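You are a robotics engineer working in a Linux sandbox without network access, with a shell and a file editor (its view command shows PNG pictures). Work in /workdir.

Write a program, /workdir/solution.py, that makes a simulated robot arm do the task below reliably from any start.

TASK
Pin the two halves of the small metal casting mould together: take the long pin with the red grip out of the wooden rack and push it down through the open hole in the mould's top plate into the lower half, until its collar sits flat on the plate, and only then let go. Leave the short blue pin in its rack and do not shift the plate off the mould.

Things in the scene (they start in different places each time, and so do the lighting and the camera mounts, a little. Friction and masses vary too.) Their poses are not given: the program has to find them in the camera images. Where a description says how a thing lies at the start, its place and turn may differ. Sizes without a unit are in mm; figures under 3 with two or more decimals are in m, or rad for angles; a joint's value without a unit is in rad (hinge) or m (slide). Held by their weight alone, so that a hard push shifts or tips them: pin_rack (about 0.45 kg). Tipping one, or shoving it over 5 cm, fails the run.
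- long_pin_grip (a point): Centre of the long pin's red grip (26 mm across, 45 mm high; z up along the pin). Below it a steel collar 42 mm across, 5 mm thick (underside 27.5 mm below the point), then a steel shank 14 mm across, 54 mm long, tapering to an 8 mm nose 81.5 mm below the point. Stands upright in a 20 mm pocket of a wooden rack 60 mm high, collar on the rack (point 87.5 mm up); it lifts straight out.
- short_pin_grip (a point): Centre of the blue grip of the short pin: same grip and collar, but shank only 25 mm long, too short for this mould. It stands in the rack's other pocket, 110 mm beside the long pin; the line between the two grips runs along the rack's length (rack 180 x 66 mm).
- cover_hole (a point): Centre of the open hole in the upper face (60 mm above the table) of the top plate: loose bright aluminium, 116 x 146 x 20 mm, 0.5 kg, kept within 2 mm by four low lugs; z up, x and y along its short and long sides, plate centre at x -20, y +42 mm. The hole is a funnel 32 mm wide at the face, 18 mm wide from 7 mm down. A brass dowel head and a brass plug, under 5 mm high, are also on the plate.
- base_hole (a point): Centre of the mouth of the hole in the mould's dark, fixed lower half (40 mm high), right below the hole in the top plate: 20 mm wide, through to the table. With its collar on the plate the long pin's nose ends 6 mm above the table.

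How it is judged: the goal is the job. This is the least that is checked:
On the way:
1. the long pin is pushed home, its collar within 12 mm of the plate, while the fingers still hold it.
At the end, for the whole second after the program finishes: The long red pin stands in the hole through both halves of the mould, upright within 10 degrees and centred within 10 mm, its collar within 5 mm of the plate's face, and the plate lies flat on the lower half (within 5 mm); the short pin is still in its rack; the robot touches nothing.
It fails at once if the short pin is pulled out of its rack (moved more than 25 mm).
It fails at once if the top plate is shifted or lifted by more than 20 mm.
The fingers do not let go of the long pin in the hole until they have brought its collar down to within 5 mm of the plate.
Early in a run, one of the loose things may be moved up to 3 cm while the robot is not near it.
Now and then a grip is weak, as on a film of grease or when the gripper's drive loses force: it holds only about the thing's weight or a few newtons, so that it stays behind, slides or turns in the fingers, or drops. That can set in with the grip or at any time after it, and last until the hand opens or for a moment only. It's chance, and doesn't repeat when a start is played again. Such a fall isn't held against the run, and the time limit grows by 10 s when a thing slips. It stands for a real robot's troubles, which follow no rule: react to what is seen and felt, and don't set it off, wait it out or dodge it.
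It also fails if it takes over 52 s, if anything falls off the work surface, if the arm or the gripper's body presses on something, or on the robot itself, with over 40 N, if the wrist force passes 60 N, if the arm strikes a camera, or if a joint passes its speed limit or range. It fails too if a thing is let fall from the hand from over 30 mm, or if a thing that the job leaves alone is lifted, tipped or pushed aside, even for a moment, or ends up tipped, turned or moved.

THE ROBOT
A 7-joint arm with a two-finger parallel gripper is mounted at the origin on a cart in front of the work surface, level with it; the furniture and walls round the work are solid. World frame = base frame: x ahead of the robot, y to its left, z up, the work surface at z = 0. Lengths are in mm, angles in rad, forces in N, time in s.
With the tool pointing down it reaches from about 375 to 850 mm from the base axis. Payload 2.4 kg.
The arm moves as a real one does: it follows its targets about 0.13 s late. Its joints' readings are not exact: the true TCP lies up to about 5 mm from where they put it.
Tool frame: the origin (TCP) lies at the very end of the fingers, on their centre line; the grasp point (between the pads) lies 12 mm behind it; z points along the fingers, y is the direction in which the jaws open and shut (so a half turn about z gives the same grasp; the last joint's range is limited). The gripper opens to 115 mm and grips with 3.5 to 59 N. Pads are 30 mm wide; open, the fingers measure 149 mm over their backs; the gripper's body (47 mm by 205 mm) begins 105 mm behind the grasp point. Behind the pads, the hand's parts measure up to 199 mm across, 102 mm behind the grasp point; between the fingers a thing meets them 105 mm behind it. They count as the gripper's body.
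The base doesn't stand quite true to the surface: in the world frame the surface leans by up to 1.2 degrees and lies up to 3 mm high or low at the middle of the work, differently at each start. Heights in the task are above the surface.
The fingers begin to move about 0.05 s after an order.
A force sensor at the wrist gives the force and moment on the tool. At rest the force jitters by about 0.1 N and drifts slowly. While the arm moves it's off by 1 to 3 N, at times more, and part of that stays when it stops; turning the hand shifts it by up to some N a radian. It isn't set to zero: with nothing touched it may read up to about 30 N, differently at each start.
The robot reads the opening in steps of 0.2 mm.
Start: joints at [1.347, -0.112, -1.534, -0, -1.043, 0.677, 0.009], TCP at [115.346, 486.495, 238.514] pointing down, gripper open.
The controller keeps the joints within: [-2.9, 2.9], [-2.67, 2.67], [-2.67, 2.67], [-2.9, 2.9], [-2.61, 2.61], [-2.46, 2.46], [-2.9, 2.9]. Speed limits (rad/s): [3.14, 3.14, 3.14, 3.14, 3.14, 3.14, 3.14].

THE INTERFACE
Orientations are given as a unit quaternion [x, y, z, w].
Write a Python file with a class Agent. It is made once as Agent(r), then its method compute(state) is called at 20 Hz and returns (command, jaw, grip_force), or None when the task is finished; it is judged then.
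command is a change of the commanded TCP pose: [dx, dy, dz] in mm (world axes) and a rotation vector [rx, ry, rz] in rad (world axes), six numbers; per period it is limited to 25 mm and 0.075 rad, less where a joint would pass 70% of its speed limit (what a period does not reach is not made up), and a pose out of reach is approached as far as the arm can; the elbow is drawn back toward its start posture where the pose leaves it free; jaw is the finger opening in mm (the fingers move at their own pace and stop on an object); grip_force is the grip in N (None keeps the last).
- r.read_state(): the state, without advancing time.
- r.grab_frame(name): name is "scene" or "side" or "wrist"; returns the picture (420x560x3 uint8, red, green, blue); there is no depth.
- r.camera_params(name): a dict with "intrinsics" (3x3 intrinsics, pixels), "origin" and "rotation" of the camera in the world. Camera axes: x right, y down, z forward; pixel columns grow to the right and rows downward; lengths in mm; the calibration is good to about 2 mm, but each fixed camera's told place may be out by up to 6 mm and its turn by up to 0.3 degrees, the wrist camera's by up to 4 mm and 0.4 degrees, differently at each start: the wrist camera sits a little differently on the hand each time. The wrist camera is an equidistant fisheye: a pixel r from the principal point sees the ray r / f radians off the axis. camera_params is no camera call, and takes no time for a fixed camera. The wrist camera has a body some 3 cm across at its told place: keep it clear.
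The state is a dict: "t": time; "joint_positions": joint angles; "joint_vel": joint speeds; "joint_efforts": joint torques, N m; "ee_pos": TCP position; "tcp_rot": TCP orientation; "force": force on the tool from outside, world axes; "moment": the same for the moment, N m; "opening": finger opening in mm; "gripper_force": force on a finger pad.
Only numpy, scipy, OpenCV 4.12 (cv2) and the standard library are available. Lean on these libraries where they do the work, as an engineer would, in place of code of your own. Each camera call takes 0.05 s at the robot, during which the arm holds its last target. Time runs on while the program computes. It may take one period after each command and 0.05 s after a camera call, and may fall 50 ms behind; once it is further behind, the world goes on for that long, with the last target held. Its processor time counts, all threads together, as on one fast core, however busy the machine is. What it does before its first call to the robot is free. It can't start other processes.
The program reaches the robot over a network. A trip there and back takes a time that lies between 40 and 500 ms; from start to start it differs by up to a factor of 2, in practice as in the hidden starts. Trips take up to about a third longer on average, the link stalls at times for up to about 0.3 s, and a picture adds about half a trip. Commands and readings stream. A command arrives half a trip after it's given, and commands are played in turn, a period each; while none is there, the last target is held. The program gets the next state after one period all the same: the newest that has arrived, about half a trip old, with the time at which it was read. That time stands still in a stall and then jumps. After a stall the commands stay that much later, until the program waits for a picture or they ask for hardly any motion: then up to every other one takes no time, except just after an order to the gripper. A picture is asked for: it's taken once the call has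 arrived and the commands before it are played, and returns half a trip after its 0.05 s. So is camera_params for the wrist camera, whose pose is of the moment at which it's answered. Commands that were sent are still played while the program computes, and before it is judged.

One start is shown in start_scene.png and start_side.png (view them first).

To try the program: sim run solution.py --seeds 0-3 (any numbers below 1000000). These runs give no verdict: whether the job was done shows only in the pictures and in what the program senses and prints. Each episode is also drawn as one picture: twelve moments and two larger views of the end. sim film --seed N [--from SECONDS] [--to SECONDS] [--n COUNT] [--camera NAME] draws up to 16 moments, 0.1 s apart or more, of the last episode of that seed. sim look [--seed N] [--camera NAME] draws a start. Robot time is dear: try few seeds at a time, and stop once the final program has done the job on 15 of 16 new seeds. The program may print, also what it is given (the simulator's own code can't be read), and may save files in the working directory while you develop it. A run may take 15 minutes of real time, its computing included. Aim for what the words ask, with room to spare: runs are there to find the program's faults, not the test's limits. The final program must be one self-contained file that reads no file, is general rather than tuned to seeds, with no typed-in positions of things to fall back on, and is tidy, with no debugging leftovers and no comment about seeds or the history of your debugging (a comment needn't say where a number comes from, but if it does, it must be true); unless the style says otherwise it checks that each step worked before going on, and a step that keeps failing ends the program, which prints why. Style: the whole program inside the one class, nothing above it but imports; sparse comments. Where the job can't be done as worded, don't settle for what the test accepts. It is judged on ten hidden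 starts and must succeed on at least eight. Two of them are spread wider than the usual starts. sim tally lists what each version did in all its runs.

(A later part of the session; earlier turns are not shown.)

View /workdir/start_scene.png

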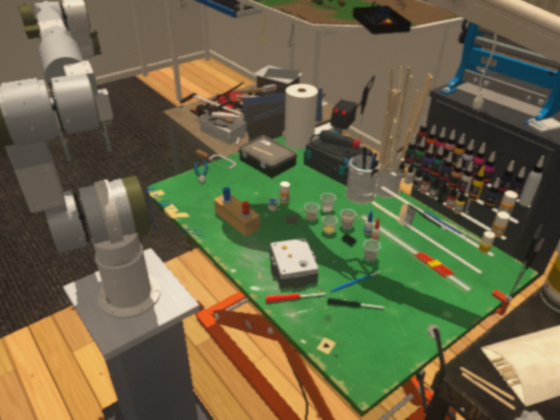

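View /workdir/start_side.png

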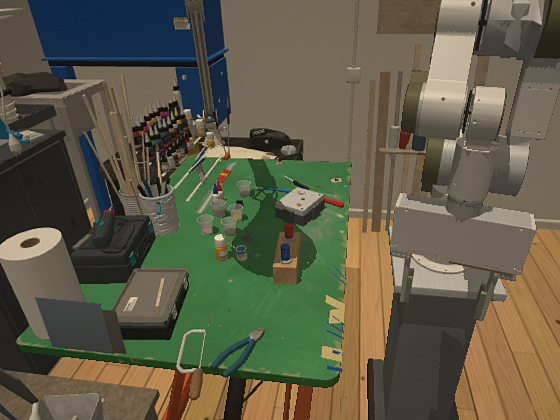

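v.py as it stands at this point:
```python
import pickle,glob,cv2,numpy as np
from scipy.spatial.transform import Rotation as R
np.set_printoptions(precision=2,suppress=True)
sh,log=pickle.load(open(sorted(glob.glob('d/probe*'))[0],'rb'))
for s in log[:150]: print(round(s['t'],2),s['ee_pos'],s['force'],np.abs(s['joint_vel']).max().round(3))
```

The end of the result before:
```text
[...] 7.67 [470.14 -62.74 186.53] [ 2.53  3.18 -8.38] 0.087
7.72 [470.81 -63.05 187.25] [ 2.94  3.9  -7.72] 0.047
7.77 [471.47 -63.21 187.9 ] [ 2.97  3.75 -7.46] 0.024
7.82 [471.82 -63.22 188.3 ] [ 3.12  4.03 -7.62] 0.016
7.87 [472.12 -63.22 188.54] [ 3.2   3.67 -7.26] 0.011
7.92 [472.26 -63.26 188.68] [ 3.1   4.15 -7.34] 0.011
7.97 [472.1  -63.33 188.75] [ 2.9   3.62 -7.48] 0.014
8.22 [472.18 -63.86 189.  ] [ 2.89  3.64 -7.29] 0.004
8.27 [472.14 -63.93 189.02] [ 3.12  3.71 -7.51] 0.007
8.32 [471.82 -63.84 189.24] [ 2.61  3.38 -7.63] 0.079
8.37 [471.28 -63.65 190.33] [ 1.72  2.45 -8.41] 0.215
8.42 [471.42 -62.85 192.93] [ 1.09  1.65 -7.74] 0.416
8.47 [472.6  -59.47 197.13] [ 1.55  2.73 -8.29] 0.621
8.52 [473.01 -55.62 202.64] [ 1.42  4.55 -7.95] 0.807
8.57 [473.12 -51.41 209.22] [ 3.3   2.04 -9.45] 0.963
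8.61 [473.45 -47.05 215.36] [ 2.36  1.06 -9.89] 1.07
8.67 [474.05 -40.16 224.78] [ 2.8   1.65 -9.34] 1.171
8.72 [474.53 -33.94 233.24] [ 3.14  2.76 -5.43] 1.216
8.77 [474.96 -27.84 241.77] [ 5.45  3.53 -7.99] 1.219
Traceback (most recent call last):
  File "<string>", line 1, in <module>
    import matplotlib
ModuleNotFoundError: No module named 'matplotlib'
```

```bash
cd /workdir; cat > solution.py <<'E'
import cv2
import numpy as np
from scipy.optimize import least_squares
from scipy.spatial.transform import Rotation


class Agent:
    """Takes the long pin from its rack and pushes it home in the mould, guided by the wrist camera."""

    DT = 0.05
    UP = np.array([0.0, 0.0, 1.0])
    HAND_DOWN = Rotation.from_matrix(np.diag([-1.0, 1.0, -1.0]))
    SURVEY_POSES = ((460, 50, 330), (430, -120, 330), (540, 50, 330), (400, 220, 330))
    FINGER_ROW = 226  # the picture is free of the hand above this row

    PLATE_Z = 60.0
    PLATE_HALF = np.array([58.0, 73.0])
    HOLE_IN_PLATE = np.array([20.0, -42.0, 0.0])
    GRIP_R, GRIP_HALF = 13.0, 22.5
    COLLAR, NOSE = 27.5, 81.5  # below the grip's centre
    PIN_SPACING = 110.0
    GRASP_DEPTH = 14.0  # fingertips below the grip's centre
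    GRIP_FORCE = 45.0

    class Failed(Exception):
        pass

    class Dropped(Exception):
        pass

    def __init__(self, r):
        self.r = r
        self.state = r.read_state()
        self.jaw = 115.0
        self.holding = False
        self.steps = self.job()

    def compute(self, state):
        self.state = state
        try:
            command = next(self.steps, None)
        except self.Failed as reason:
            print(f"Giving up: {reason}")
            return None
        return None if command is None else (command, self.jaw, self.GRIP_FORCE)

    # ---- the job

    def job(self):
        self.calibrate()
        self.sync()
        plate, pin, self.short_pin = yield from self.survey()
        yield from self.measure_hole(plate)
        yield from self.pick(pin)
        yield from self.carry()
        yield from self.insert()
        yield from self.release()

    def survey(self):
        plate = pins = None
        for pose in self.SURVEY_POSES:
            yield from self.move(pose, self.HAND_DOWN)
            view = self.look()
            self.sync()
            plate = self.find_plate(view) if plate is None else plate
            pins = pins or self.find_pins(view)
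            if plate is not None and pins:
                return plate, *pins
        raise self.Failed("the mould or the rack is nowhere to be seen")

    def camera_over(self, point, height):
        offset = self.HAND_DOWN.apply(self.mount_pos)
        yield from self.move([*(point[:2] - offset[:2]), height], self.HAND_DOWN)

    def measure_hole(self, plate):
        for height in (180, 220, 260):
            yield from self.camera_over(plate, height)
            fitted = self.fit_plate(self.look(), plate, (8, 4, 2))
            if fitted is not None:
                self.plate = fitted
                self.hole = fitted[:3] + Rotation.from_rotvec(fitted[3] * self.UP).apply(self.HOLE_IN_PLATE)
                print('plate',plate,fitted,self.hole)
                return
        raise self.Failed("the hole in the plate cannot be made out")

    def pick(self, pin):
        self.jaw = 60.0
        yield from self.camera_over(pin, 170)
        first = self.look()
        pin, _ = self.fit_upright([first], pin)
        yield from self.move(pin + 45 * self.UP, self.HAND_DOWN)
        pin2, err = self.fit_upright([first, self.look()], pin)
        print('pin',pin,pin2,err)
        pin = pin2
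        self.sync()
        yield from self.move(pin - self.GRASP_DEPTH * self.UP, speed=120)
        self.jaw = 0.0
        yield from self.wait(0.7)
        print('held',self.in_hand(), self.state['opening'], self.state['gripper_force'], self.tool()[0])
        yield from self.move(self.pos + 25 * self.UP, speed=120)
        self.held = self.in_hand()
        print('held',self.held, self.state['opening'], self.state['gripper_force'])

    def carry(self):
        yield from self.move([*self.pos[:2], 205], speed=200, settle=0)
        yield from self.move([*self.hole[:2], 205], speed=250, settle=0)
        yield from self.move(self.hole + (self.NOSE - self.GRASP_DEPTH + 15) * self.UP, speed=150)
        self.held = self.in_hand()
        print('held',self.held, self.state['opening'], self.state['gripper_force'], self.tool()[0])

    def insert(self):
        self.sync()
        yield from self.move([*self.hole[:2], self.pos[2]], self.HAND_DOWN)
        zero = self.state['force']
        for _ in range(100):
            force = self.state['force'] - zero
            gap = self.state['ee_pos'][2] - self.held[2] - self.COLLAR - self.hole[2]
            if force[2] > 8:
                break
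            step = np.r_[np.clip(0.1 * (force[:2] - np.clip(force[:2], -2, 2)), -.5, .5), -(2.5 if gap > 15 else 0.7)]
            yield from self.step(step)
        yield from self.wait(0.5)
        print('gap', gap, self.state['force'] - zero, self.in_hand(), self.tool()[0])

    def release(self):
        self.jaw = 60.0
        yield from self.wait(0.5)
        yield from self.move(self.pos + 70 * self.UP, speed=200)
        print('end', self.fit_upright([self.look()], self.hole + self.COLLAR * self.UP))

    # ---- motion

    def tool(self):
        return np.array(self.state["ee_pos"]), Rotation.from_quat(self.state["tcp_rot"])

    def sync(self):
        """Takes the pose at rest as the commanded one, so that the next move also removes the arm's error."""
        self.pos, self.rot = self.tool()

    def step(self, shift=(0, 0, 0), turn=(0, 0, 0)):
        self.pos = self.pos + shift
        self.rot = Rotation.from_rotvec(turn) * self.rot
        yield np.r_[shift, turn].astype(float)

    def wait(self, seconds):
        for _ in range(round(seconds / self.DT)):
            yield from self.step()

    def settle(self):
        yield from self.wait(0.25)
        calm, last = 0, None
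        for _ in range(30):
            if self.state["t"] != last:
                calm = calm + 1 if np.abs(self.state["joint_vel"]).max() < 0.02 else 0
            if calm >= 2:
                return
            last = self.state["t"]
            yield from self.step()

    def move(self, pos, rot=None, speed=450.0, settle=True):
        shift = np.asarray(pos, float) - self.pos
        turn = np.zeros(3) if rot is None else (rot * self.rot.inv()).as_rotvec()
        length = np.linalg.norm(shift)
        seconds = max(1.5 * length / speed, 1.5 * np.linalg.norm(turn) / 1.4, np.sqrt(6 * length / 1500), 0.1)
        u = np.linspace(0, 1, int(np.ceil(seconds / self.DT)) + 1)
        for share in np.diff(u * u * (3 - 2 * u)):
            yield from self.step(share * shift, share * turn)
        if settle:
            yield from self.settle()

    # ---- camera

    def calibrate(self):
        """Corrects the told mount of the wrist camera from where the open fingertips appear."""
        told = self.r.camera_params("wrist")
        self.state = self.r.read_state()
        pos, rot = self.tool()
        self.K = np.array(told["intrinsics"])
        self.mount_pos = rot.inv().apply(told["origin"] - pos)
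        self.mount_rot = rot.inv() * Rotation.from_quat(told["rotation"])
        self.refine_mount(self.r.grab_frame("wrist"), self.state["opening"] / 2)

    def refine_mount(self, image, half):
        outline = np.array([[-13.5, half + 9, 0], [-13.5, half, 0], [-10.5, half, 0], [0, half + 6, 0], [11, half, 0]])
        points, normals = self.polyline(outline, 8)
        points, normals = (np.vstack([a, a * [1, -1, 1]]) for a in (points, normals))
        view = (image, self.mount_pos, self.mount_rot.as_matrix())
        greyness = image[..., 2].astype(np.float32) - image[..., 0]
        shift, found = self.fit_edges(view, greyness, lambda x: (points - x, normals), np.zeros(3), (8, 4, 2), np.ones(3) / 4)
        print('mount', shift, found.mean())
        if found.mean() > 0.6:
            self.mount_pos = self.mount_pos + shift

    def look(self):
        image = self.r.grab_frame("wrist")
        self.state = self.r.read_state()
        pos, rot = self.tool()
        return image, pos + rot.apply(self.mount_pos), (rot * self.mount_rot).as_matrix()

    def project(self, view, points):
        ray = (points - view[1]) @ view[2]
        side = np.hypot(ray[..., 0], ray[..., 1]) + 1e-9
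        scale = self.K[0, 0] * np.arctan2(side, ray[..., 2]) / side
        return ray[..., :2] * scale[..., None] + self.K[:2, 2]

    def on_plane(self, view, pixel, z):
        offset = (pixel - self.K[:2, 2]) / self.K[0, 0]
        angle = np.linalg.norm(offset)
        ray = view[2] @ np.r_[offset * np.sinc(angle / np.pi), np.cos(angle)]
        return view[1] + ray * (z - view[1][2]) / ray[2]

    def sample(self, view, picture, points):
        pixels = self.project(view, points).astype(np.float32)
        return cv2.remap(picture, pixels, None, cv2.INTER_LINEAR, borderMode=cv2.BORDER_REPLICATE)

    # ---- recognition

    @staticmethod
    def polyline(corners, count):
        """Points along a level outline that runs anticlockwise, and their outward normals."""
        along = np.diff(corners, axis=0)
        points = corners[:-1, None] + np.linspace(0.15, 0.85, count)[:, None] * along[:, None]
        normals = np.cross(along, [0, 0, 1]) / np.linalg.norm(along, axis=1, keepdims=True)
        return points.reshape(-1, 3), np.repeat(normals, count, axis=0)

    def fit_edges(self, view, picture, model, start, reaches, stiffness):
        """Fits model(x) -> (points, normals) to edges at which the picture darkens along the normals."""
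        x = start
        for reach in reaches:
            points, normals = model(x)
            offsets = np.arange(-reach, reach + 0.1, 0.25)
            line = points[:, None] + offsets[:, None] * normals[:, None]
            drop = self.sample(view, picture, line - 0.6 * normals[:, None]) - self.sample(view, picture, line + 0.6 * normals[:, None])
            seen = drop.max(axis=1) > 5
            edge = self.project(view, points + offsets[drop.argmax(axis=1), None] * normals)
            tangents = np.cross(normals, self.UP)
            along = self.project(view, points + tangents) - self.project(view, points)
            across = along[:, ::-1] * [1, -1] / np.linalg.norm(along, axis=1, keepdims=True)

            def miss(x):
                return ((self.project(view, model(x)[0]) - edge) * across).sum(axis=1)

            x = least_squares(lambda x: np.r_[miss(x)[seen], (x - start) * stiffness], x,
                              loss="cauchy", f_scale=reach / 4, max_nfev=12).x
        return x, seen & (np.abs(miss(x)) < 1.0)

    def fit_plate(self, view, start, reaches):
        corners = np.c_[np.array([[1, -1], [1, 1], [-1, 1], [-1, -1], [1, -1]]) * self.PLATE_HALF, np.zeros(5)]
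        points, normals = self.polyline(corners, 20)
        sides = len(points)
        ring = self.ring(20)
        points = np.vstack([points, self.HOLE_IN_PLATE + 16 * ring, self.HOLE_IN_PLATE + 9 * ring - 7 * self.UP])
        normals = np.vstack([normals, -ring, -ring])

        def model(x):
            turn = Rotation.from_rotvec(x[3] * self.UP).as_matrix().T
            return x[:3] + points @ turn, normals @ turn

        brightness = view[0][..., [0, 2]].mean(axis=2, dtype=np.float32)
        x, found = self.fit_edges(view, brightness, model, start, reaches, np.array([0.01, 0.01, 0.1, 0.1]))
        print('  plate fit', x, found[:sides].mean(), found[sides:].mean())
        return x if found[:sides].mean() > 0.5 and found[sides:].mean() > 0.45 else None

    @staticmethod
    def ring(count):
        angles = np.arange(count) * 2 * np.pi / count
        return np.c_[np.cos(angles), np.sin(angles), np.zeros(count)]

    def find_plate(self, view):
        """Matches a grey rectangle in a plan view and returns the plate's x, y, z and turn."""
        cell = 3.0
        x, y = np.meshgrid(np.arange(-270, 240, cell), np.arange(-450, 450, cell), indexing="ij")
        grid = np.dstack([x + view[1][0], y + view[1][1], np.full(x.shape, self.PLATE_Z)])
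        plan = self.sample(view, view[0], grid).astype(np.float32)
        low, high = plan.min(axis=2), plan.max(axis=2)
        grey = (low > 0.7 * high) * np.clip((high - 60) / 60, 0, 1)
        u, v = np.meshgrid(*[np.arange(-36, 37) * cell] * 2, indexing="ij")
        angles = np.arange(0, np.pi, np.pi / 24)
        scores = []
        for angle in angles:
            c, s = np.cos(angle), np.sin(angle)
            outside = np.maximum(np.abs(c * u + s * v) - self.PLATE_HALF[0], np.abs(c * v - s * u) - self.PLATE_HALF[1])
            face, border = outside < 0, (outside >= 0) & (outside < 18)
            scores.append(cv2.filter2D(grey, -1, (face / face.sum() - border / border.sum()).astype(np.float32)))
        scores = np.array(scores)
        for _ in range(3):
            k, i, j = np.unravel_index(scores.argmax(), scores.shape)
            print('  cand',scores.max(),grid[i,j],angles[k])
            if scores[k, i, j] < 0.3:
                break
            for turn in (angles[k], angles[k] - np.pi):
                plate = self.fit_plate(view, np.r_[grid[i, j], turn], (10, 6, 3))
                if plate is not None:
                    return plate
            scores[:, max(i - 15, 0):i + 15, max(j - 15, 0):j + 15] = 0
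        return None

    @staticmethod
    def blobs(image, colour):
        red, green, blue = np.moveaxis(image.astype(np.float32), 2, 0)
        if colour == "red":
            mask = (red > 1.85 * np.maximum(green, blue)) & (red > 35)
        else:
            mask = (blue > 1.5 * red) & (blue > 1.2 * green) & (blue > 35)
        mask = cv2.morphologyEx(mask.astype(np.uint8), cv2.MORPH_CLOSE, np.ones((3, 3), np.uint8))
        mask = cv2.morphologyEx(mask, cv2.MORPH_OPEN, np.ones((3, 3), np.uint8))
        contours, _ = cv2.findContours(mask, cv2.RETR_EXTERNAL, cv2.CHAIN_APPROX_SIMPLE)
        return [c[:, 0].astype(float) for c in contours if cv2.contourArea(c) > 60]

    def grip_miss(self, view, blob, centre, axis):
        """By how many pixels the grip's outline overshoots the blob, in 16 directions."""
        across = np.cross(axis, [0.0, 1.0, 0.0] if abs(axis[1]) < 0.9 else self.UP)
        across /= np.linalg.norm(across)
        rim = self.GRIP_R * self.ring(32)[:, :2] @ [across, np.cross(axis, across)]
        outline = self.project(view, centre + np.vstack([rim + self.GRIP_HALF * axis, rim - self.GRIP_HALF * axis]))
        directions = self.ring(16)[:, :2].T
        return (outline @ directions).max(axis=0) - (blob @ directions).max(axis=0) - 0.3

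    def red_blob_at(self, view, point):
        pixel = self.project(view, point)
        return min(self.blobs(view[0], "red"), key=lambda b: np.linalg.norm(b.mean(axis=0) - pixel) - np.ptp(b, axis=0).min(), default=None)

    def fit_upright(self, views, start, blobs=None):
        blobs = blobs or [self.red_blob_at(view, start) for view in views]
        def miss(x):
            return np.r_[np.concatenate([self.grip_miss(v, b, x, -self.UP) for v, b in zip(views, blobs)]), (x[2] - start[2]) * (0.1 if len(views) > 1 else 2)]
        fit = least_squares(miss, start, loss="soft_l1", max_nfev=20)
        return fit.x, np.abs(fit.fun).mean()

    def find_pins(self, view):
        """The red grip is the one that stands upright at the right distance from a blue one."""
        z = self.PLATE_Z + self.COLLAR
        blues = [self.on_plane(view, b.mean(axis=0), z + 10) for b in self.blobs(view[0], "blue")]
        pairs = []
        for blob in self.blobs(view[0], "red"):
            guess = self.on_plane(view, blob.mean(axis=0), z)
            for blue in blues:
                spacing = abs(np.linalg.norm((guess - blue)[:2]) - self.PIN_SPACING)
                if spacing < 20:
                    red, miss = self.fit_upright([view], guess, [blob])
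                    print('  pair', red, blue, miss, spacing)
                    if miss < 1.5:
                        pairs.append((miss + spacing / 10, red, blue))
        return min(pairs, key=lambda pair: pair[0])[1:] if pairs else None

    def in_hand(self):
        view = (self.look()[0], self.mount_pos, self.mount_rot.as_matrix())
        start = np.array([0, 0, -self.GRASP_DEPTH])
        blob = self.red_blob_at(view, start)
        if blob is None: return None
        fit = least_squares(lambda x: self.grip_miss(view, blob, np.r_[x[0], 0, x[1]], self.UP)[[4, 12]], start[::2])
        return np.r_[fit.x[0], 0, fit.x[1]]
E
cat > wrap.txt <<'E'

import pickle, time
class Rec:
    def __init__(s,r): s.r=r; s.shots=[]
    def read_state(s): return s.r.read_state()
    def camera_params(s,n): return s.r.camera_params(n)
    def grab_frame(s,n):
        im=s.r.grab_frame(n); s.shots.append((im,s.r.read_state())); return im
Base=Agent
class Agent(Base):
    def __init__(s,r):
        np.set_printoptions(precision=2,suppress=True,linewidth=200)
        s.log=[]; Base.__init__(s,Rec(r))
    def compute(s,st):
        try:
            out=Base.compute(s,st)
        except Exception:
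            import traceback; print(traceback.format_exc()); out=None
        s.log.append((st,out))
        if out is None:
            f='d/run_%d.pk'%(time.time()*10%1e7); print(f)
            pickle.dump(dict(shots=s.r.shots,log=s.log,K=s.K,mp=s.mount_pos,mr=s.mount_rot.as_quat()),open(f,'wb'))
        return out
E
cat > off.py <<'E'
import pickle,glob,cv2,numpy as np,time
from scipy.spatial.transform import Rotation as R
from solution import Agent
np.set_printoptions(precision=2,suppress=True,linewidth=200)
def mk():
    a=Agent.__new__(Agent); a.K=np.array([[325.192,0,279.399],[0,325.192,210.429],[0,0,1]])
    a.mount_rot=R.from_euler('ZXY',[-90.036,-14.037,-.014],degrees=True); a.mount_pos=np.array([-74.76,-14.63,-193.27]); return a
def vw(a,im,st):
    T=R.from_quat(st['tcp_rot']); return im,st['ee_pos']+T.apply(a.mount_pos),(T*a.mount_rot).as_matrix()
if __name__=='__main__':
  for k,f in enumerate(sorted(glob.glob('d/probe*'))):
    a=mk(); a.refine_mount(cv2.imread(f'pics/look_{7+k}.png')[...,::-1].copy(),57.7)
    sh,log=pickle.load(open(f,'rb'))
    for i in (3,6,7):
        v=vw(a,sh[i][1],sh[i][3]); t=time.time()
        print(a.find_plate(v),time.time()-t); print(a.find_pins(v),time.time()-t)
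E
python3 off.py
```

```text
mount [-2.5   0.42  2.1 ] 0.921875
  cand 0.7598784 [ 524.55 -142.67   60.  ] 0.2617993877991494
  plate fit [ 523.82 -140.46   62.41    0.21] 0.875 0.975
[ 523.82 -140.46   62.41    0.21] 0.08189797401428223
  pair [ 518.83 -379.79   87.55] [ 565.42 -297.53   97.5 ] 8.470555951147347 12.203410043592328
  pair [601.65 267.41  87.44] [591.6  151.63  97.5 ] 0.6823456296527413 1.6653225304767432
(array([601.65, 267.41,  87.44]), array([591.6 , 151.63,  97.5 ])) 0.09652233123779297
  cand 0.74242306 [ 521.77 -136.15   60.  ] 0.2617993877991494
  plate fit [ 523.16 -142.6    58.09    0.21] 0.9625 0.95
[ 523.16 -142.6    58.09    0.21] 0.07504558563232422
  pair [601.47 266.7   87.33] [589.88 155.11  97.5 ] 0.8093816037074539 5.734777555985218
(array([601.47, 266.7 ,  87.33]), array([589.88, 155.11,  97.5 ])) 0.08307147026062012
  cand 0.74831694 [ 521.68 -143.65   60.  ] 0.2617993877991494
  plate fit [ 522.32 -143.79   62.13    0.21] 1.0 1.0
[ 522.32 -143.79   62.13    0.21] 0.0733335018157959
  pair [ 519.29 -372.93   87.6 ] [ 562.3  -297.33   97.5 ] 10.954948398103028 19.33391679915735
  pair [600.87 267.68  87.28] [590.64 152.62  97.5 ] 7.394714445899167 19.131505240002
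None 0.08617663383483887
mount [-2.34 -3.13  1.04] 1.0
  cand 0.8360478 [ 559.72 -173.62   60.  ] 2.748893571891069
  plate fit [ 559.16 -175.65   57.75    2.74] 0.9875 0.175
  plate fit [ 559.04 -175.3    58.22   -0.41] 1.0 0.725
[ 559.04 -175.3    58.22   -0.41] 0.07723879814147949
  pair [463.27 -42.09  87.44] [545.51  28.69  97.5 ] 0.7617900454989475 0.6642621358410565
  pair [ 499.08 -361.61   87.55] [ 565.84 -303.72   97.5 ] 8.654600003790248 18.51358016349006
(array([463.27, -42.09,  87.44]), array([545.51,  28.69,  97.5 ])) 0.08633875846862793
  cand 0.7617717 [ 556.91 -170.11   60.  ] 2.748893571891069
  plate fit [ 557.77 -174.91   56.93    2.74] 0.975 0.125
  plate fit [ 557.82 -174.95   56.57   -0.4 ] 0.975 0.8
[ 557.82 -174.95   56.57   -0.4 ] 0.07910013198852539
  pair [462.23 -40.32  87.3 ] [543.15  31.1   97.5 ] 1.1120155448915532 0.028409674666917795
(array([462.23, -40.32,  87.3 ]), array([543.15,  31.1 ,  97.5 ])) 0.08582401275634766
  cand 0.8640212 [ 556.81 -174.71   60.  ] 2.748893571891069
  plate fit [ 557.78 -176.22   58.79    2.74] 0.9875 0.2
  plate fit [ 557.7  -176.01   59.05   -0.4 ] 0.9875 0.725
[ 557.7  -176.01   59.05   -0.4 ] 0.07774186134338379
  pair [462.32 -43.91  87.31] [542.39  23.95  97.5 ] 1.1119516035803816 4.7638412655549445
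(array([462.32, -43.91,  87.31]), array([542.39,  23.95,  97.5 ])) 0.08427262306213379
mount [-3.07  0.56  0.49] 0.96875
  cand 0.7469622 [495.67  92.85  60.  ] 3.010692959690218
  plate fit [494.81  92.79  63.61   3.07] 0.9625 0.275
  plate fit [494.87  92.73  62.63  -0.08] 0.975 1.0
[494.87  92.73  62.63  -0.08] 0.07566571235656738
  pair [ 570.69 -241.46   87.4 ] [ 492.99 -167.91   97.5 ] 1.5336485461715283 2.578131806367608
None 0.08158302307128906
  cand 0.75446826 [780.83 405.5   60.  ] 1.4398966328953218
  plate fit [776.96 400.87  64.73   1.33] 0.25 0.125
  plate fit [797.33 433.27  31.73  -1.62] 0.35 0.075
  cand 0.72444177 [495.83  93.5   60.  ] 0.0
  plate fit [494.19  93.47  61.19  -0.08] 0.9375 1.0
[494.19  93.47  61.19  -0.08] 0.09316730499267578
None 0.09494805335998535
  cand 0.7171207 [492.75  88.78  60.  ] 0.0
  plate fit [493.36  90.86  61.88  -0.08] 0.9875 1.0
[493.36  90.86  61.88  -0.08] 0.0669562816619873
  pair [ 482.88 -385.72   87.57] [ 562.52 -296.44   97.5 ] 10.850577255520582 11.221554241987462
  pair [ 568.98 -242.03   87.26] [ 489.12 -166.78   97.5 ] 1.378515448179752 1.6968912249388524
(array([ 568.98, -242.03,   87.26]), array([ 489.12, -166.78,   97.5 ])) 0.07540154457092285
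```

```bash
cd /workdir; sed -i 's/if miss < 1.5:/if miss < 3:/' solution.py; cat solution.py wrap.txt > dev.py; sim run dev.py --seeds 2-4
```

```text
seed 2: ran (19.82 s, 0.1 s of it while the program computed)
  peaks (forces smoothed over 0.04 s; joint_speed as a share of its limit): {'wrist_N': 19.76, 'joint_speed': 0.35}
  printed:
    mount [-3.08  0.56  0.43] 1.0
      cand 0.83675593 [ 559.07 -170.35   60.  ] 2.748893571891069
      plate fit [ 559.99 -171.51   58.3     2.74] 1.0 0.225
      plate fit [ 560.02 -171.2    58.65   -0.4 ] 1.0 0.775
      pair [463.52 -38.51  87.44] [546.26  33.88  97.5 ] 0.6581174085192858 2.255388475946347
      plate fit [ 558.39 -172.89   58.81   -0.4 ] 0.9875 0.825
    plate [ 560.02 -171.2    58.65   -0.4 ] [ 558.39 -172.89   58.81   -0.4 ] [ 560.46 -219.36   58.81]
    pin [462.16 -39.    87.28] [461.78 -39.13  82.28] 0.6724509593711933
    held [ 4.52  0.   -8.02] 25.2 44.967942237854004 [461.7  -39.32  67.97]
    held [ 4.52  0.   -8.02] 25.2 44.96154069900513
    held [ 4.52  0.   -8.02] 25.2 44.96075928211212 [ 560.71 -219.84  141.4 ]
    gap -12.516786921067322 [-3.57  1.8  20.89] [ 4.52  0.   -8.02] [ 560.95 -219.53   65.7 ]
    end (array([ 561.07, -218.19,   85.93]), np.float64(1.4300409979019415))
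    d/run_2226619.pk
seed 3: ran (19.29 s, 0.1 s of it while the program computed)
  peaks (forces smoothed over 0.04 s; joint_speed as a share of its limit): {'wrist_N': 12.87, 'joint_speed': 0.35}
  printed:
    mount [-0.57 -0.46  2.3 ] 1.0
      cand 0.7687498 [529.25 128.5   60.  ] 2.8797932657906435
      plate fit [527.83 127.83  63.17   2.84] 0.9375 0.325
      plate fit [527.89 127.6   62.63  -0.3 ] 0.975 0.875
      pair [ 476.27 -366.34   87.54] [ 563.31 -294.     97.5 ] 7.384070436771848 7.368741804772341
      pair [ 508.7  -121.2    87.43] [ 506.67 -223.27   97.5 ] 0.7588924818498016 5.956567689701757
      plate fit [527.   128.17  60.51  -0.3 ] 1.0 0.675
    plate [527.89 127.6   62.63  -0.3 ] [527.   128.17  60.51  -0.3 ] [533.48  82.11  60.51]
    pin [ 506.57 -124.75   87.28] [ 506.26 -124.91   82.07] 0.46070442603960365
    held [ 4.74  0.   -6.68] 25.2 45.0002646446228 [ 506.53 -124.96   68.6 ]
    held [ 4.74  0.   -6.68] 25.2 44.99886631965637
    held [ 4.74  0.   -6.68] 25.2 44.998462200164795 [533.88  81.99 143.62]
    gap -11.017270821306738 [-2.04 -0.74 14.48] [ 4.74  0.   -6.68] [533.52  82.24  70.24]
    end (array([533.83,  81.93,  87.73]), np.float64(0.9534769366432118))
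    d/run_2226611.pk
seed 4: ran (20.19 s, 0.09 s of it while the program computed)
  peaks (forces smoothed over 0.04 s; joint_speed as a share of its limit): {'wrist_N': 18.94, 'joint_speed': 0.35}
  printed:
    mount [ 0.04 -0.25 -2.28] 1.0
      cand 0.72223544 [ 525.83 -171.04   60.  ] 2.8797932657906435
      plate fit [ 524.96 -169.02   64.75    2.86] 1.0 0.2
      plate fit [ 524.99 -168.84   64.73   -0.28] 1.0 0.875
      pair [433.64  -4.63  87.44] [480.42  96.19  97.5 ] 0.8296341772036231 2.2393258461768255
      pair [ 470.13 -348.9    87.52] [ 559.74 -298.38   97.5 ] 8.361121231072659 6.461721357403945
      plate fit [ 522.01 -172.26   63.99   -0.29] 0.975 1.0
    plate [ 524.99 -168.84   64.73   -0.28] [ 522.01 -172.26   63.99   -0.29] [ 529.33 -218.2    63.99]
    pin [433.59  -4.39  87.34] [433.19  -4.8   87.38] 0.8617222731197404
    held [ 6.4   0.   -3.38] 25.2 44.996012449264526 [433.06  -5.36  73.02]
    held [ 6.4   0.   -3.38] 25.2 44.99354660511017
    held [ 6.4   0.   -3.38] 25.2 44.99399721622467 [ 529.64 -219.01  146.74]
    gap -15.51453404633856 [-3.12  1.39 19.72] [ 6.4   0.   -3.38] [ 530.51 -218.51   72.51]
    end (array([ 529.44, -220.42,   91.08]), np.float64(1.9494729549270517))
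    d/run_2226631.pk
seed 2 drawn, picture: /workdir/pics/film_7_2.png
seed 3 drawn, picture: /workdir/pics/film_7_3.png
seed 4 drawn, picture: /workdir/pics/film_7_4.png
3 run
```

```bash
cd /workdir; cat > v.py <<'E'
from off import *
import sys
rows=[]
for f in sys.argv[1:]:
    d=pickle.load(open(f,'rb')); a=mk(); row=[]
    for i in (3,4,5,7,8,9):
        im=d['shots'][i][0]; 
        x,y=(210,170) if i>3 else (210,70)
        big=cv2.resize(im,None,fx=2,fy=2,interpolation=cv2.INTER_NEAREST)
        for b in a.blobs(im,'red'): cv2.polylines(big,[(b*2+.5).astype('i4')],True,(0,255,255))
        row.append(big[2*y:2*y+360,2*x:2*x+280])
    rows.append(np.hstack(row))
cv2.imwrite('m.png',np.vstack(rows)[...,::-1])
for st,o in d['log'][-85:-20]: print(round(st['t'],2),st['ee_pos'],st['force'],o[0][:3])
E
python3 v.py d/run_2226619.pk d/run_2226611.pk d/run_2226631.pk
```

View /workdir/m.png

View /workdir/pics/film_7_4.png

```text
14.28 [ 527.44 -218.08  133.89] [-5.49 -0.24 -3.78] [ 0.   0.  -2.5]
14.33 [ 527.77 -218.23  131.46] [-5.92 -0.26 -3.38] [ 0.   0.  -2.5]
14.38 [ 528.01 -218.35  129.08] [-5.24 -0.15 -2.27] [ 0.   0.  -2.5]
14.43 [ 528.14 -218.38  126.63] [-4.52 -0.73 -2.18] [ 0.   0.  -2.5]
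14.48 [ 528.18 -218.4   124.14] [-4.87 -0.57 -1.5 ] [ 0.   0.  -2.5]
14.53 [ 528.24 -218.44  121.66] [-4.8  -0.49 -1.58] [ 0.   0.  -2.5]
14.58 [ 528.3  -218.45  119.17] [-5.16 -0.21 -1.65] [ 0.   0.  -2.5]
14.63 [ 528.38 -218.4   116.68] [-5.15  0.22 -2.08] [ 0.   0.  -2.5]
14.68 [ 528.52 -218.18  114.2 ] [-5.35  0.5  -3.16] [ 0.   0.  -2.5]
14.73 [ 528.61 -218.05  111.72] [-5.06  0.19 -3.16] [ 0.   0.  -2.5]
14.78 [ 528.67 -217.99  109.23] [-5.05 -0.72 -3.11] [ 0.   0.  -2.5]
14.83 [ 528.73 -217.91  106.73] [-5.01 -0.45 -2.53] [ 0.   0.  -2.5]
14.88 [ 528.75 -217.84  104.23] [-4.4   0.44 -3.72] [ 0.   0.  -2.5]
14.93 [ 528.78 -217.81  101.75] [-5.35 -0.15 -2.94] [ 0.   0.  -0.7]
14.98 [ 528.82 -217.78   99.25] [-5.18  0.31 -2.75] [ 0.   0.  -0.7]
15.03 [ 528.83 -217.77   96.75] [-4.88 -0.22 -2.96] [ 0.   0.  -0.7]
15.08 [ 528.81 -217.74   94.26] [-5.29 -0.24 -3.47] [ 0.   0.  -0.7]
15.13 [ 528.54 -217.62   92.01] [-4.35  0.46 -3.93] [ 0.   0.  -0.7]
15.18 [ 528.18 -217.48   90.46] [-5.49 -0.15 -4.05] [ 0.   0.  -0.7]
15.23 [ 528.32 -217.56   89.66] [-4.9  -0.23 -2.86] [ 0.   0.  -0.7]
15.28 [ 528.8  -217.73   89.21] [-4.8  -0.43 -2.7 ] [ 0.   0.  -0.7]
15.33 [ 529.11 -217.88   88.75] [-4.3  -0.42 -3.13] [ 0.   0.  -0.7]
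15.38 [ 529.15 -217.89   88.13] [-4.53  0.04 -2.47] [ 0.   0.  -0.7]
15.43 [ 529.03 -217.84   87.36] [-5.21 -0.02 -2.47] [ 0.   0.  -0.7]
15.48 [ 528.94 -217.8    86.58] [-5.53  0.02 -2.59] [ 0.   0.  -0.7]
15.53 [ 528.88 -217.77   85.81] [-5.13 -0.37 -3.  ] [ 0.   0.  -0.7]
15.58 [ 528.88 -217.77   85.07] [-5.03 -0.07 -2.74] [ 0.   0.  -0.7]
15.63 [ 528.87 -217.78   84.35] [-5.2  -0.26 -2.55] [ 0.   0.  -0.7]
15.68 [ 528.86 -217.77   83.63] [-5.13 -0.22 -2.42] [ 0.   0.  -0.7]
15.73 [ 528.85 -217.78   82.92] [-5.01 -0.41 -2.8 ] [ 0.   0.  -0.7]
15.78 [ 528.85 -217.76   82.2 ] [-5.23 -0.13 -2.49] [ 0.   0.  -0.7]
15.83 [ 528.83 -217.76   81.5 ] [-5.59  0.16 -2.63] [ 0.   0.  -0.7]
15.88 [ 528.84 -217.76   80.79] [-5.07 -0.62 -2.16] [ 0.   0.  -0.7]
15.93 [ 528.83 -217.76   80.09] [-4.87  0.02 -2.65] [ 0.   0.  -0.7]
15.98 [ 528.83 -217.75   79.38] [-5.35 -0.24 -2.96] [ 0.   0.  -0.7]
16.03 [ 528.82 -217.75   78.68] [-5.47 -0.33 -2.87] [ 0.   0.  -0.7]
16.08 [ 528.82 -217.75   77.97] [-5.56 -0.21 -2.74] [ 0.   0.  -0.7]
16.13 [ 528.83 -217.75   77.28] [-5.13 -0.06 -2.97] [ 0.   0.  -0.7]
16.18 [ 528.82 -217.76   76.57] [-5.88  0.17 -2.85] [ 0.   0.  -0.7]
16.23 [ 528.82 -217.75   75.86] [-6.   -0.03 -2.71] [ 0.   0.  -0.7]
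16.28 [ 528.82 -217.76   75.17] [-5.59 -0.12 -3.05] [ 0.   0.  -0.7]
16.33 [ 528.82 -217.76   74.48] [-5.23 -0.32 -3.17] [ 0.   0.  -0.7]
16.38 [ 528.83 -217.75   73.77] [-5.65 -0.21 -3.1 ] [ 0.   0.  -0.7]
16.43 [ 528.83 -217.76   73.08] [-5.5  -0.05 -2.59] [ 0.   0.  -0.7]
16.48 [ 528.84 -217.74   72.66] [-6.13  0.6   0.44] [ 0.   0.  -0.7]
16.53 [ 529.18 -217.93   72.62] [-6.04  0.46  3.29] [ 0.   0.  -0.7]
16.58 [ 529.45 -218.04   72.59] [-6.05  0.14  6.12] [0. 0. 0.]
16.63 [ 529.78 -218.16   72.57] [-6.15  0.88  9.79] [0. 0. 0.]
16.68 [ 530.06 -218.3    72.55] [-6.79  1.26 12.67] [0. 0. 0.]
16.73 [ 530.23 -218.37   72.54] [-7.65  1.67 15.12] [0. 0. 0.]
16.78 [ 530.32 -218.41   72.52] [-7.82  1.65 16.77] [0. 0. 0.]
16.83 [ 530.37 -218.44   72.52] [-8.04  1.66 17.14] [0. 0. 0.]
16.88 [ 530.43 -218.47   72.51] [-8.2   1.89 17.16] [0. 0. 0.]
16.93 [ 530.47 -218.49   72.51] [-7.95  1.67 17.29] [0. 0. 0.]
16.98 [ 530.5  -218.49   72.52] [-8.09  1.57 17.25] [0. 0. 0.]
17.03 [ 530.52 -218.5    72.51] [-7.96  1.58 17.25] [0. 0. 0.]
17.08 [ 530.5  -218.5    72.51] [-8.09  1.75 17.1 ] [0. 0. 0.]
17.32 [ 530.51 -218.5    72.51] [-8.27  1.68 17.29] [0. 0. 0.]
17.37 [ 530.51 -218.5    72.51] [-8.18  1.72 17.08] [0. 0. 0.]
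17.42 [ 530.53 -218.53   72.49] [-8.21  1.33 13.17] [0. 0. 0.]
17.47 [ 531.48 -218.78   70.37] [-2.65 -1.44 -2.18] [0. 0. 0.]
17.52 [ 529.08 -217.8    67.93] [-6.84  1.63  3.36] [0. 0. 0.]
17.57 [ 529.68 -217.98   68.31] [-5.84  0.27 -0.81] [0. 0. 0.]
17.62 [ 530.19 -218.25   68.4 ] [-3.96 -0.34 -0.84] [0. 0. 0.]
17.67 [ 528.79 -217.82   67.65] [-5.32  0.82 -2.27] [0. 0. 0.]
```

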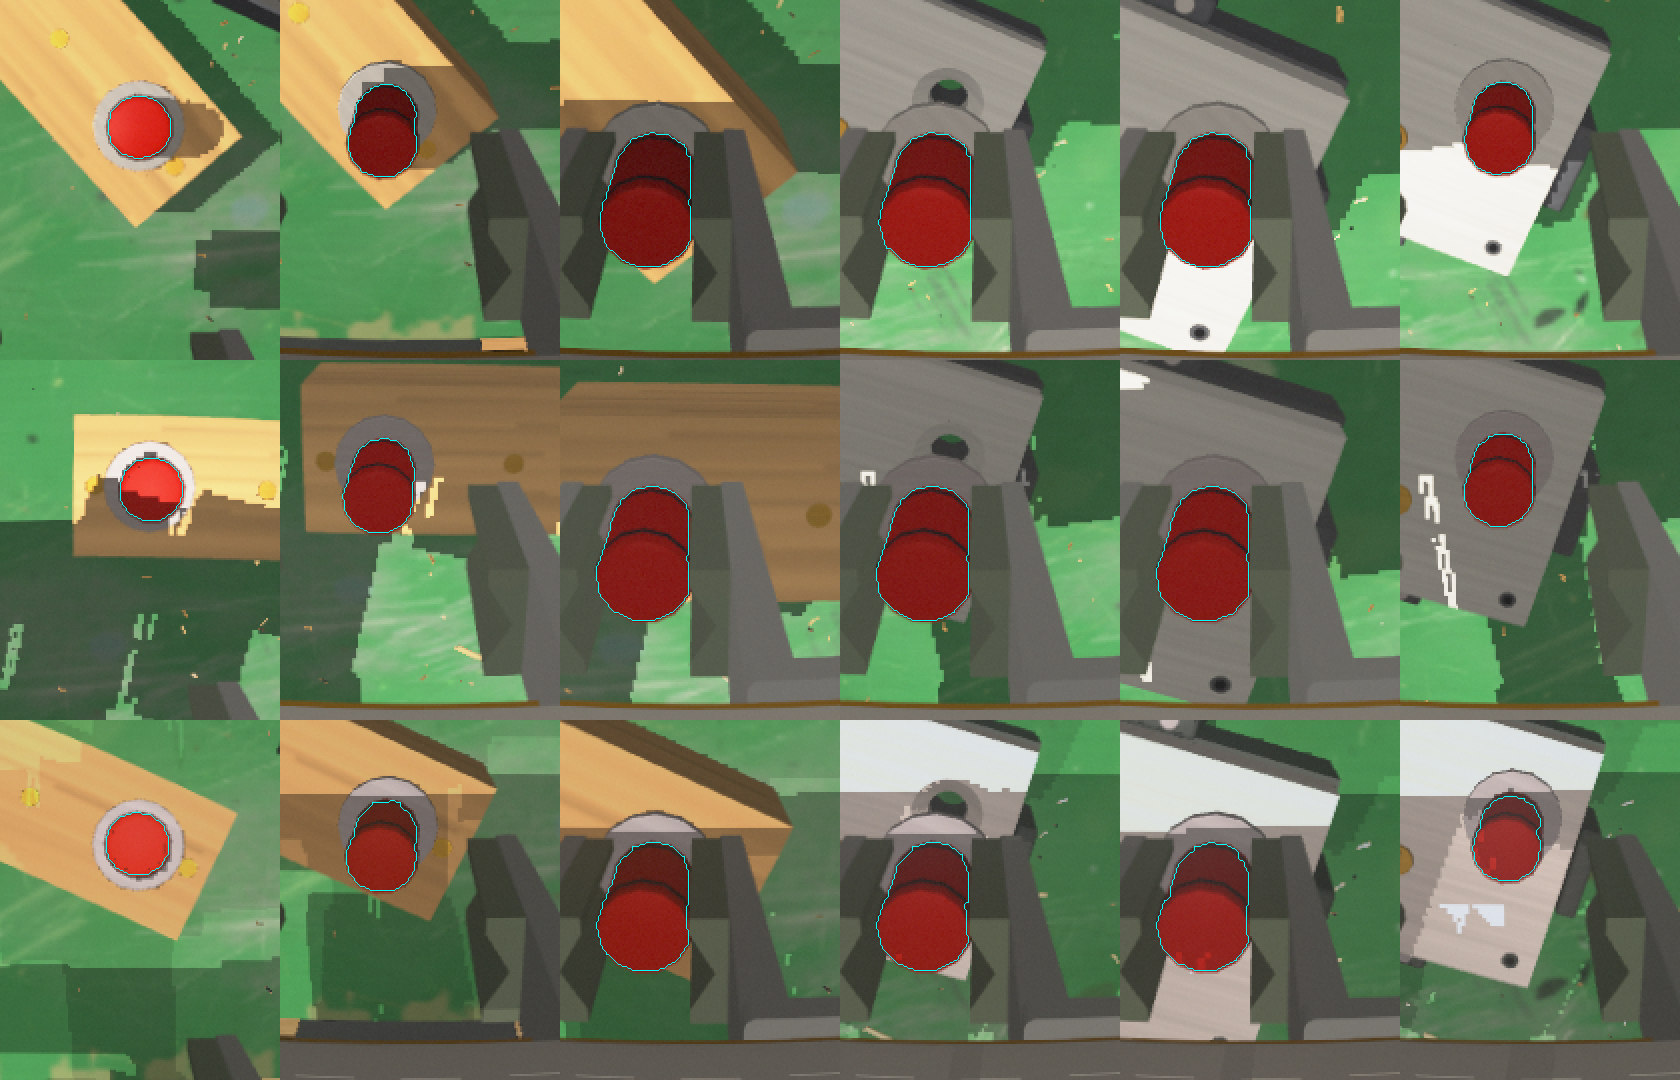

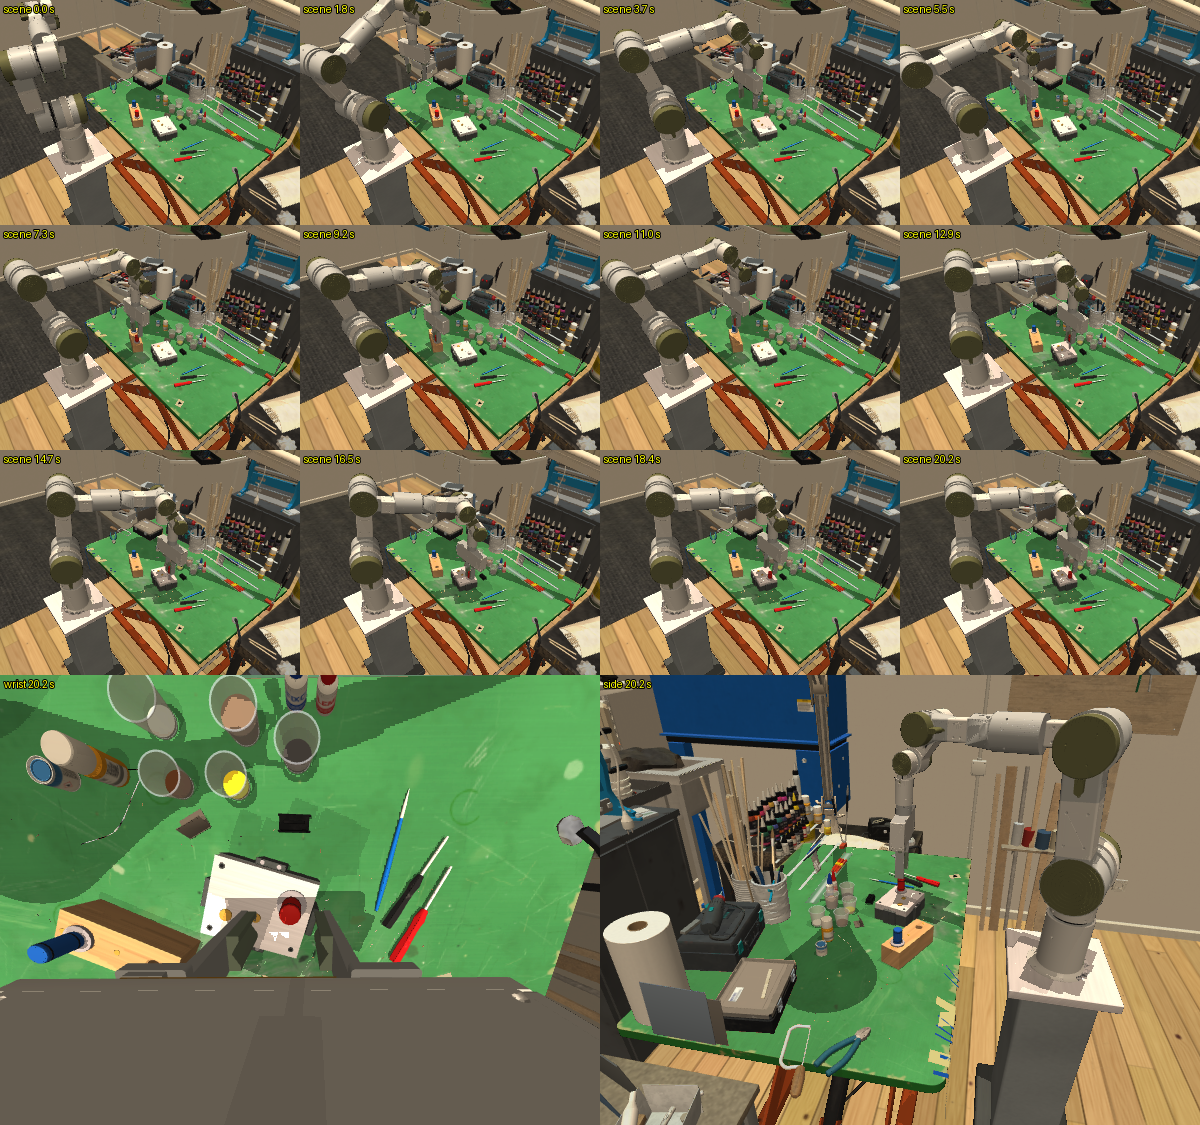

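```bash
cd /workdir; cat > v.py <<'E'
from off import *
from scipy.optimize import least_squares
D=[]
for f,zc in [('d/run_2226619.pk',20.6),('d/run_2226611.pk',17.8),('d/run_2226631.pk',19.)]:
    d=pickle.load(open(f,'rb')); a=mk(); a.mount_pos=d['mp']
    V=[vw(a,*d['shots'][i]) for i in (3,4,5)]
    p=d['shots'][5][1]['ee_pos']+[0,0,zc]
    D.append((a,V,[a.red_blob_at(v,p) for v in V],p))
def res(x,show=False):
    out=[]
    for k,(a,V,B,p) in enumerate(D):
        a.GRIP_R=x[0]; a.GRIP_HALF=(x[1]+x[2])/2
        c=p+np.r_[x[3+3*k:6+3*k]]+[0,0,(x[1]-x[2])/2]
        for j,(v,b) in enumerate(zip(V,B)):
            m=a.grip_miss(v,b,c,-a.UP)
            if show: print(m)
            out.append(m if j<2 else m[3:14])
        out.append([x[5+3*k]*3])
    return np.concatenate(out)
s=least_squares(res,np.r_[13,22.5,22.5,np.zeros(9)],loss='soft_l1');print(s.x);res(s.x,1)
im=D[2][1][2][0]; print(im[222:250,255].tolist())
cv2.imwrite('m.png',np.hstack([cv2.resize(d[1][2][0][210:320,210:320,::-1],None,fx=5,fy=5,interpolation=0)for d in D]))
E
python3 v.py
```

View /workdir/m.png

```text
[12.52 19.92 20.92  0.69 -0.04 -0.17  0.05 -0.03  0.1   0.19  0.32  0.06]
[ 0.72 -0.02  0.21  0.01 -0.19 -0.51 -0.33 -0.94 -0.04 -0.65  0.21  0.03  0.56  0.32  0.74  0.27]
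[-0.07 -0.18  0.21  0.09  1.19  0.61  0.69  0.83  0.89 -0.97 -0.   -0.46 -0.29 -0.48  0.02  0.51]
[ 1.7  -0.26 -0.13 -0.68  0.08 -0.29  0.18  0.36  0.94 -0.25  0.24  0.21  0.08 -0.13 -0.32  0.45]
[ 0.29 -0.12  0.16 -0.37  0.16 -0.35 -0.5  -0.59  0.37 -0.24 -0.44 -0.51  0.22 -0.17  0.18  0.05]
[-0.62 -0.55 -0.2  -0.13  0.49 -0.01  0.14 -0.02 -0.1  -0.49 -0.48 -0.89 -0.61 -1.02 -0.65 -0.23]
[ 1.13 -1.37 -0.52 -0.84 -0.54 -0.7  -0.37 -0.17  0.85 -0.08  0.03 -0.14  0.24 -0.21  0.07 -0.27]
[ 1.26  0.51  0.65  0.29  0.91  0.01 -0.59 -0.95 -0.48 -1.08 -0.84 -0.93 -0.44 -0.42  0.39  0.69]
[-0.58 -0.56 -0.13  0.01  1.4   0.7   0.67  0.33  0.73  0.28  0.94  0.06  0.44 -0.42  0.13  0.12]
[ 0.96 -1.18 -0.73 -0.9   0.18 -0.21 -0.16  0.14  0.19  0.45  1.09  0.66  1.02  0.15 -0.09  0.1 ]
[[194, 180, 177], [194, 179, 176], [191, 175, 173], [181, 170, 167], [115, 105, 103], [115, 106, 105], [115, 106, 104], [113, 101, 99], [104, 65, 61], [88, 37, 29], [50, 38, 31], [71, 37, 31], [93, 37, 27], [92, 35, 27], [92, 33, 25], [91, 35, 25], [91, 30, 19], [92, 37, 28], [92, 34, 27], [92, 33, 25], [91, 32, 23], [92, 32, 27], [93, 33, 25], [92, 32, 23], [91, 30, 20], [93, 32, 20], [91, 29, 20], [80, 28, 18]]
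```

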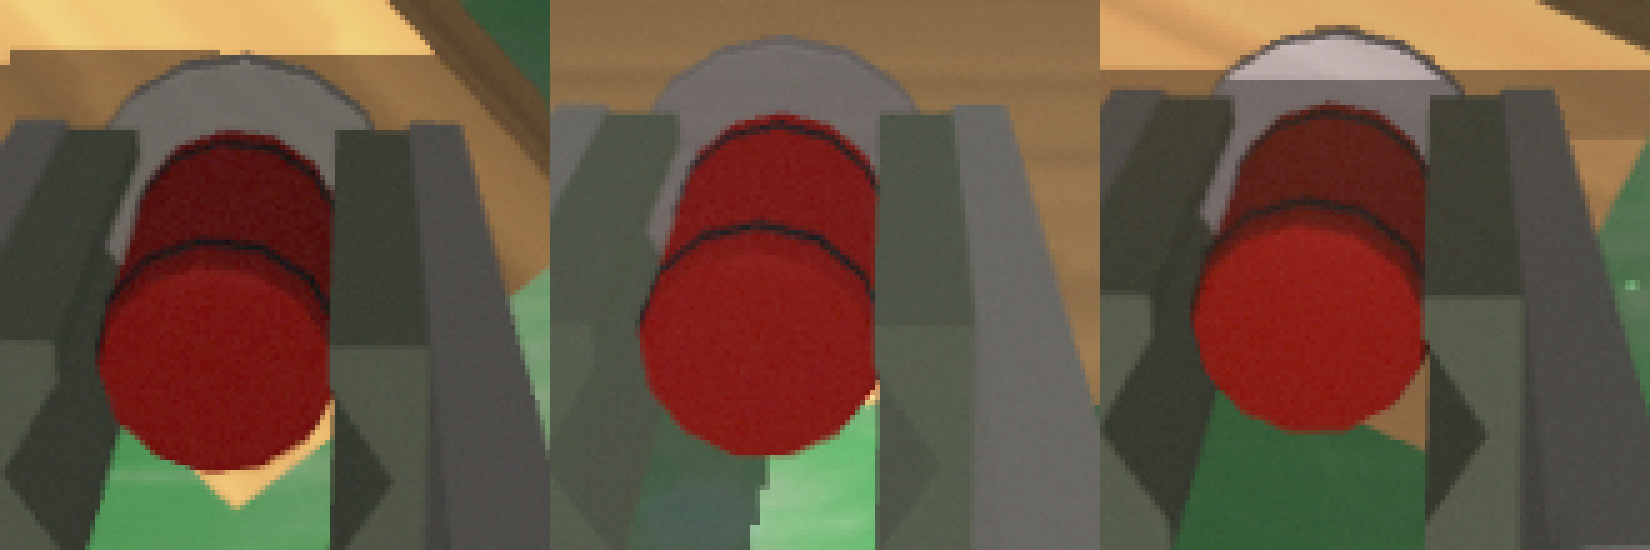

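```bash
cd /workdir; sed -i 's/max(axis=0) - 0.3/max(axis=0) - 1.0/' solution.py; cat > drop.txt <<'E'

class Agent(Agent):
    def job(s):
        s.calibrate(); s.sync()
        plate,pin,s.short_pin=yield from s.survey()
        yield from s.measure_hole(plate)
        yield from s.pick(pin)
        u=np.random.default_rng().uniform(.2,.7); print('u',u)
        yield from s.move([*s.pos[:2],175],settle=0)
        mid=s.pos+u*np.r_[s.hole[:2]-s.pos[:2],0]
        yield from s.move(mid,settle=0); s.jaw=40
        yield from s.move([*s.hole[:2],175])
        s.jaw=115
        yield from s.move([460,mid[1],330]); s.look()
        yield from s.camera_over(mid,180); s.look()
        yield from s.move([*mid[:2],180]); s.look()
        az=np.random.default_rng().uniform(0,.8)
        for a in az+np.array([0,1,2,-.8,-1.7,-2.7]):
            Q=Rotation.from_rotvec([0,0,a])*Rotation.from_rotvec([0,-.7,0])*s.HAND_DOWN
            if abs(a+.8-az)<.01: yield from s.move([500,0,200],s.HAND_DOWN,settle=0)
            yield from s.move([500,0,200],Q)
            p,q=s.tool(); print(a,p,(q*Q.inv()).as_rotvec(),s.state['joint_positions'],s.state['force']); s.sync()
E
cat solution.py wrap.txt drop.txt > dev.py; sim run dev.py --seeds 5-7 | grep -v 'plate fit\|pair\|cand'
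```

```text
seed 5: ran (30.57 s, 0.1 s of it while the program computed)
  peaks (forces smoothed over 0.04 s; joint_speed as a share of its limit): {'wrist_N': 4.57, 'joint_speed': 0.65}
  printed:
    mount [ 2.48  0.67 -1.  ] 1.0
    plate [472.19  62.73  62.72  -0.41] [470.62  63.09  62.51  -0.41] [472.23  16.6   62.51]
    pin [560.17 -97.59  87.47] [560.09 -97.51  84.64] 0.3823947336558796
    held [ 4.81  0.   -6.62] 25.2 44.96012806892395 [560.8  -97.78  71.3 ]
    held [ 4.81  0.   -6.62] 25.2 44.93471682071686
    u 0.3366605764835068
    0.6528278943612126 [500.43  -0.85 202.45] [-0.01 -0.    0.  ] [-0.65 -0.62 -2.19  0.68 -1.07  0.32 -1.37] [ 0.77 -5.37 -0.95]
    1.6528278943612125 [499.75   0.39 195.79] [ 0.    0.01 -0.01] [-0.53  0.17 -1.51  0.58 -1.02  0.84 -2.13] [ 0.99 -5.69 -1.32]
    2.6528278943612125 [499.45   0.72 201.69] [ 0. -0.  0.] [-0.19  0.61 -0.94  0.25 -1.    1.25 -2.75] [ 1.42 -5.59 -1.09]
    -0.14717210563878746 [500.39  -0.45 200.77] [ 0.  0. -0.] [ 0.27 -0.97 -2.38 -0.3  -1.07  0.03  0.47] [ 0.82 -5.43 -1.5 ]
    -1.0471721056387873 [499.96  -0.39 199.49] [ 0.  0. -0.] [ 0.66 -0.26 -1.98 -0.69 -1.01  0.54  1.77] [ 1.24 -5.4  -0.96]
    -2.0471721056387877 [499.81   1.73 198.36] [-0.    0.    0.01] [ 0.42  0.39 -1.27 -0.47 -1.    1.02  2.38] [ 0.68 -5.81 -1.54]
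    d/run_2227585.pk
seed 6: ran (31.92 s, 0.1 s of it while the program computed)
  peaks (forces smoothed over 0.04 s; joint_speed as a share of its limit): {'wrist_N': 3.61, 'joint_speed': 0.6}
  printed:
    mount [-0.7   0.8   3.97] 1.0
    plate [ 476.77 -119.68   63.06   -0.15] [ 474.45 -121.92   62.96   -0.15] [ 488.02 -166.42   62.96]
    pin [447.64  64.93  87.57] [447.45  64.49  88.71] 0.6034414628322378
    held [ 5.26  0.   -5.79] 25.2 44.99509334564209 [447.79  64.07  75.38]
    held [ 5.26  0.   -5.79] 25.2 44.99332308769226
    u 0.5723089719884591
    0.4261234719450953 [500.6   -0.32 201.89] [-0. -0.  0.] [-0.55 -0.81 -2.3   0.59 -1.08  0.19 -1.04] [-1.98  5.53  0.42]
    1.4261234719450953 [499.63   0.28 198.91] [-0.  0. -0.] [-0.59  0.02 -1.67  0.63 -1.02  0.74 -2.  ] [-2.41  5.79  1.12]
    2.4261234719450955 [499.51  -0.56 197.77] [ 0.  0. -0.] [-0.28  0.55 -1.04  0.34 -1.    1.18 -2.59] [-2.77  6.09  0.34]
    -0.37387652805490473 [500.47  -0.04 202.26] [0. 0. 0.] [ 0.52 -0.84 -2.34 -0.56 -1.06  0.16  0.98] [-2.42  4.9   0.77]
    -1.2738765280549047 [500.06  -0.53 199.79] [-0.  0. -0.] [ 0.63 -0.08 -1.81 -0.66 -1.02  0.64  1.93] [-2.57  4.42  0.41]
    -2.2738765280549047 [499.8    1.79 198.3 ] [-0.    0.    0.01] [ 0.34  0.5  -1.13 -0.39 -1.    1.11  2.51] [-3.23  4.55  0.96]
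    d/run_2227596.pk
seed 7: ran (31.39 s, 0.08 s of it while the program computed)
  peaks (forces smoothed over 0.04 s; joint_speed as a share of its limit): {'wrist_N': 3.26, 'joint_speed': 0.63}
  printed:
    mount [-0.86 -1.34  1.63] 1.0
    plate [415.55  22.86  62.93   0.29] [414.38  24.55  62.61   0.29] [445.71  -9.83  62.61]
    pin [ 499.76 -137.51   87.51] [ 499.75 -137.27   86.84] 0.39555473188953927
    held [ 4.43  0.   -5.9 ] 25.2 44.94460701942444 [ 500.2  -137.17   73.26]
    held [ 4.43  0.   -5.9 ] 25.2 44.93712544441223
    u 0.4417422262792241
    0.35395158699497825 [500.64   0.04 201.91] [-0. -0.  0.] [-0.49 -0.87 -2.32  0.54 -1.08  0.15 -0.91] [ 1.07 -4.01  0.15]
    1.3539515869949783 [499.51   0.57 198.4 ] [-0.  0. -0.] [-0.61 -0.03 -1.73  0.64 -1.02  0.71 -1.95] [ 0.89 -3.86  0.36]
    2.3539515869949783 [499.57  -0.75 198.01] [ 0.  0. -0.] [-0.3   0.52 -1.07  0.37 -1.    1.16 -2.55] [ 0.97 -3.81  0.33]
    -0.4460484130050218 [500.44   0.1  202.24] [0. 0. 0.] [ 0.57 -0.79 -2.32 -0.61 -1.06  0.2   1.1 ] [ 0.7  -4.13  0.28]
    -1.3460484130050216 [500.03  -0.33 199.73] [-0.  0. -0.] [ 0.62 -0.03 -1.76 -0.64 -1.01  0.68  1.97] [ 0.69 -4.51  0.51]
    -2.346048413005022 [499.47   1.18 198.01] [-0.  0.  0.] [ 0.32  0.52 -1.09 -0.36 -1.    1.14  2.56] [ 0.37 -3.86  0.19]
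    d/run_2227607.pk
seed 5 drawn, picture: /workdir/pics/film_10_5.png
seed 6 drawn, picture: /workdir/pics/film_10_6.png
seed 7 drawn, picture: /workdir/pics/film_10_7.png
3 run
```

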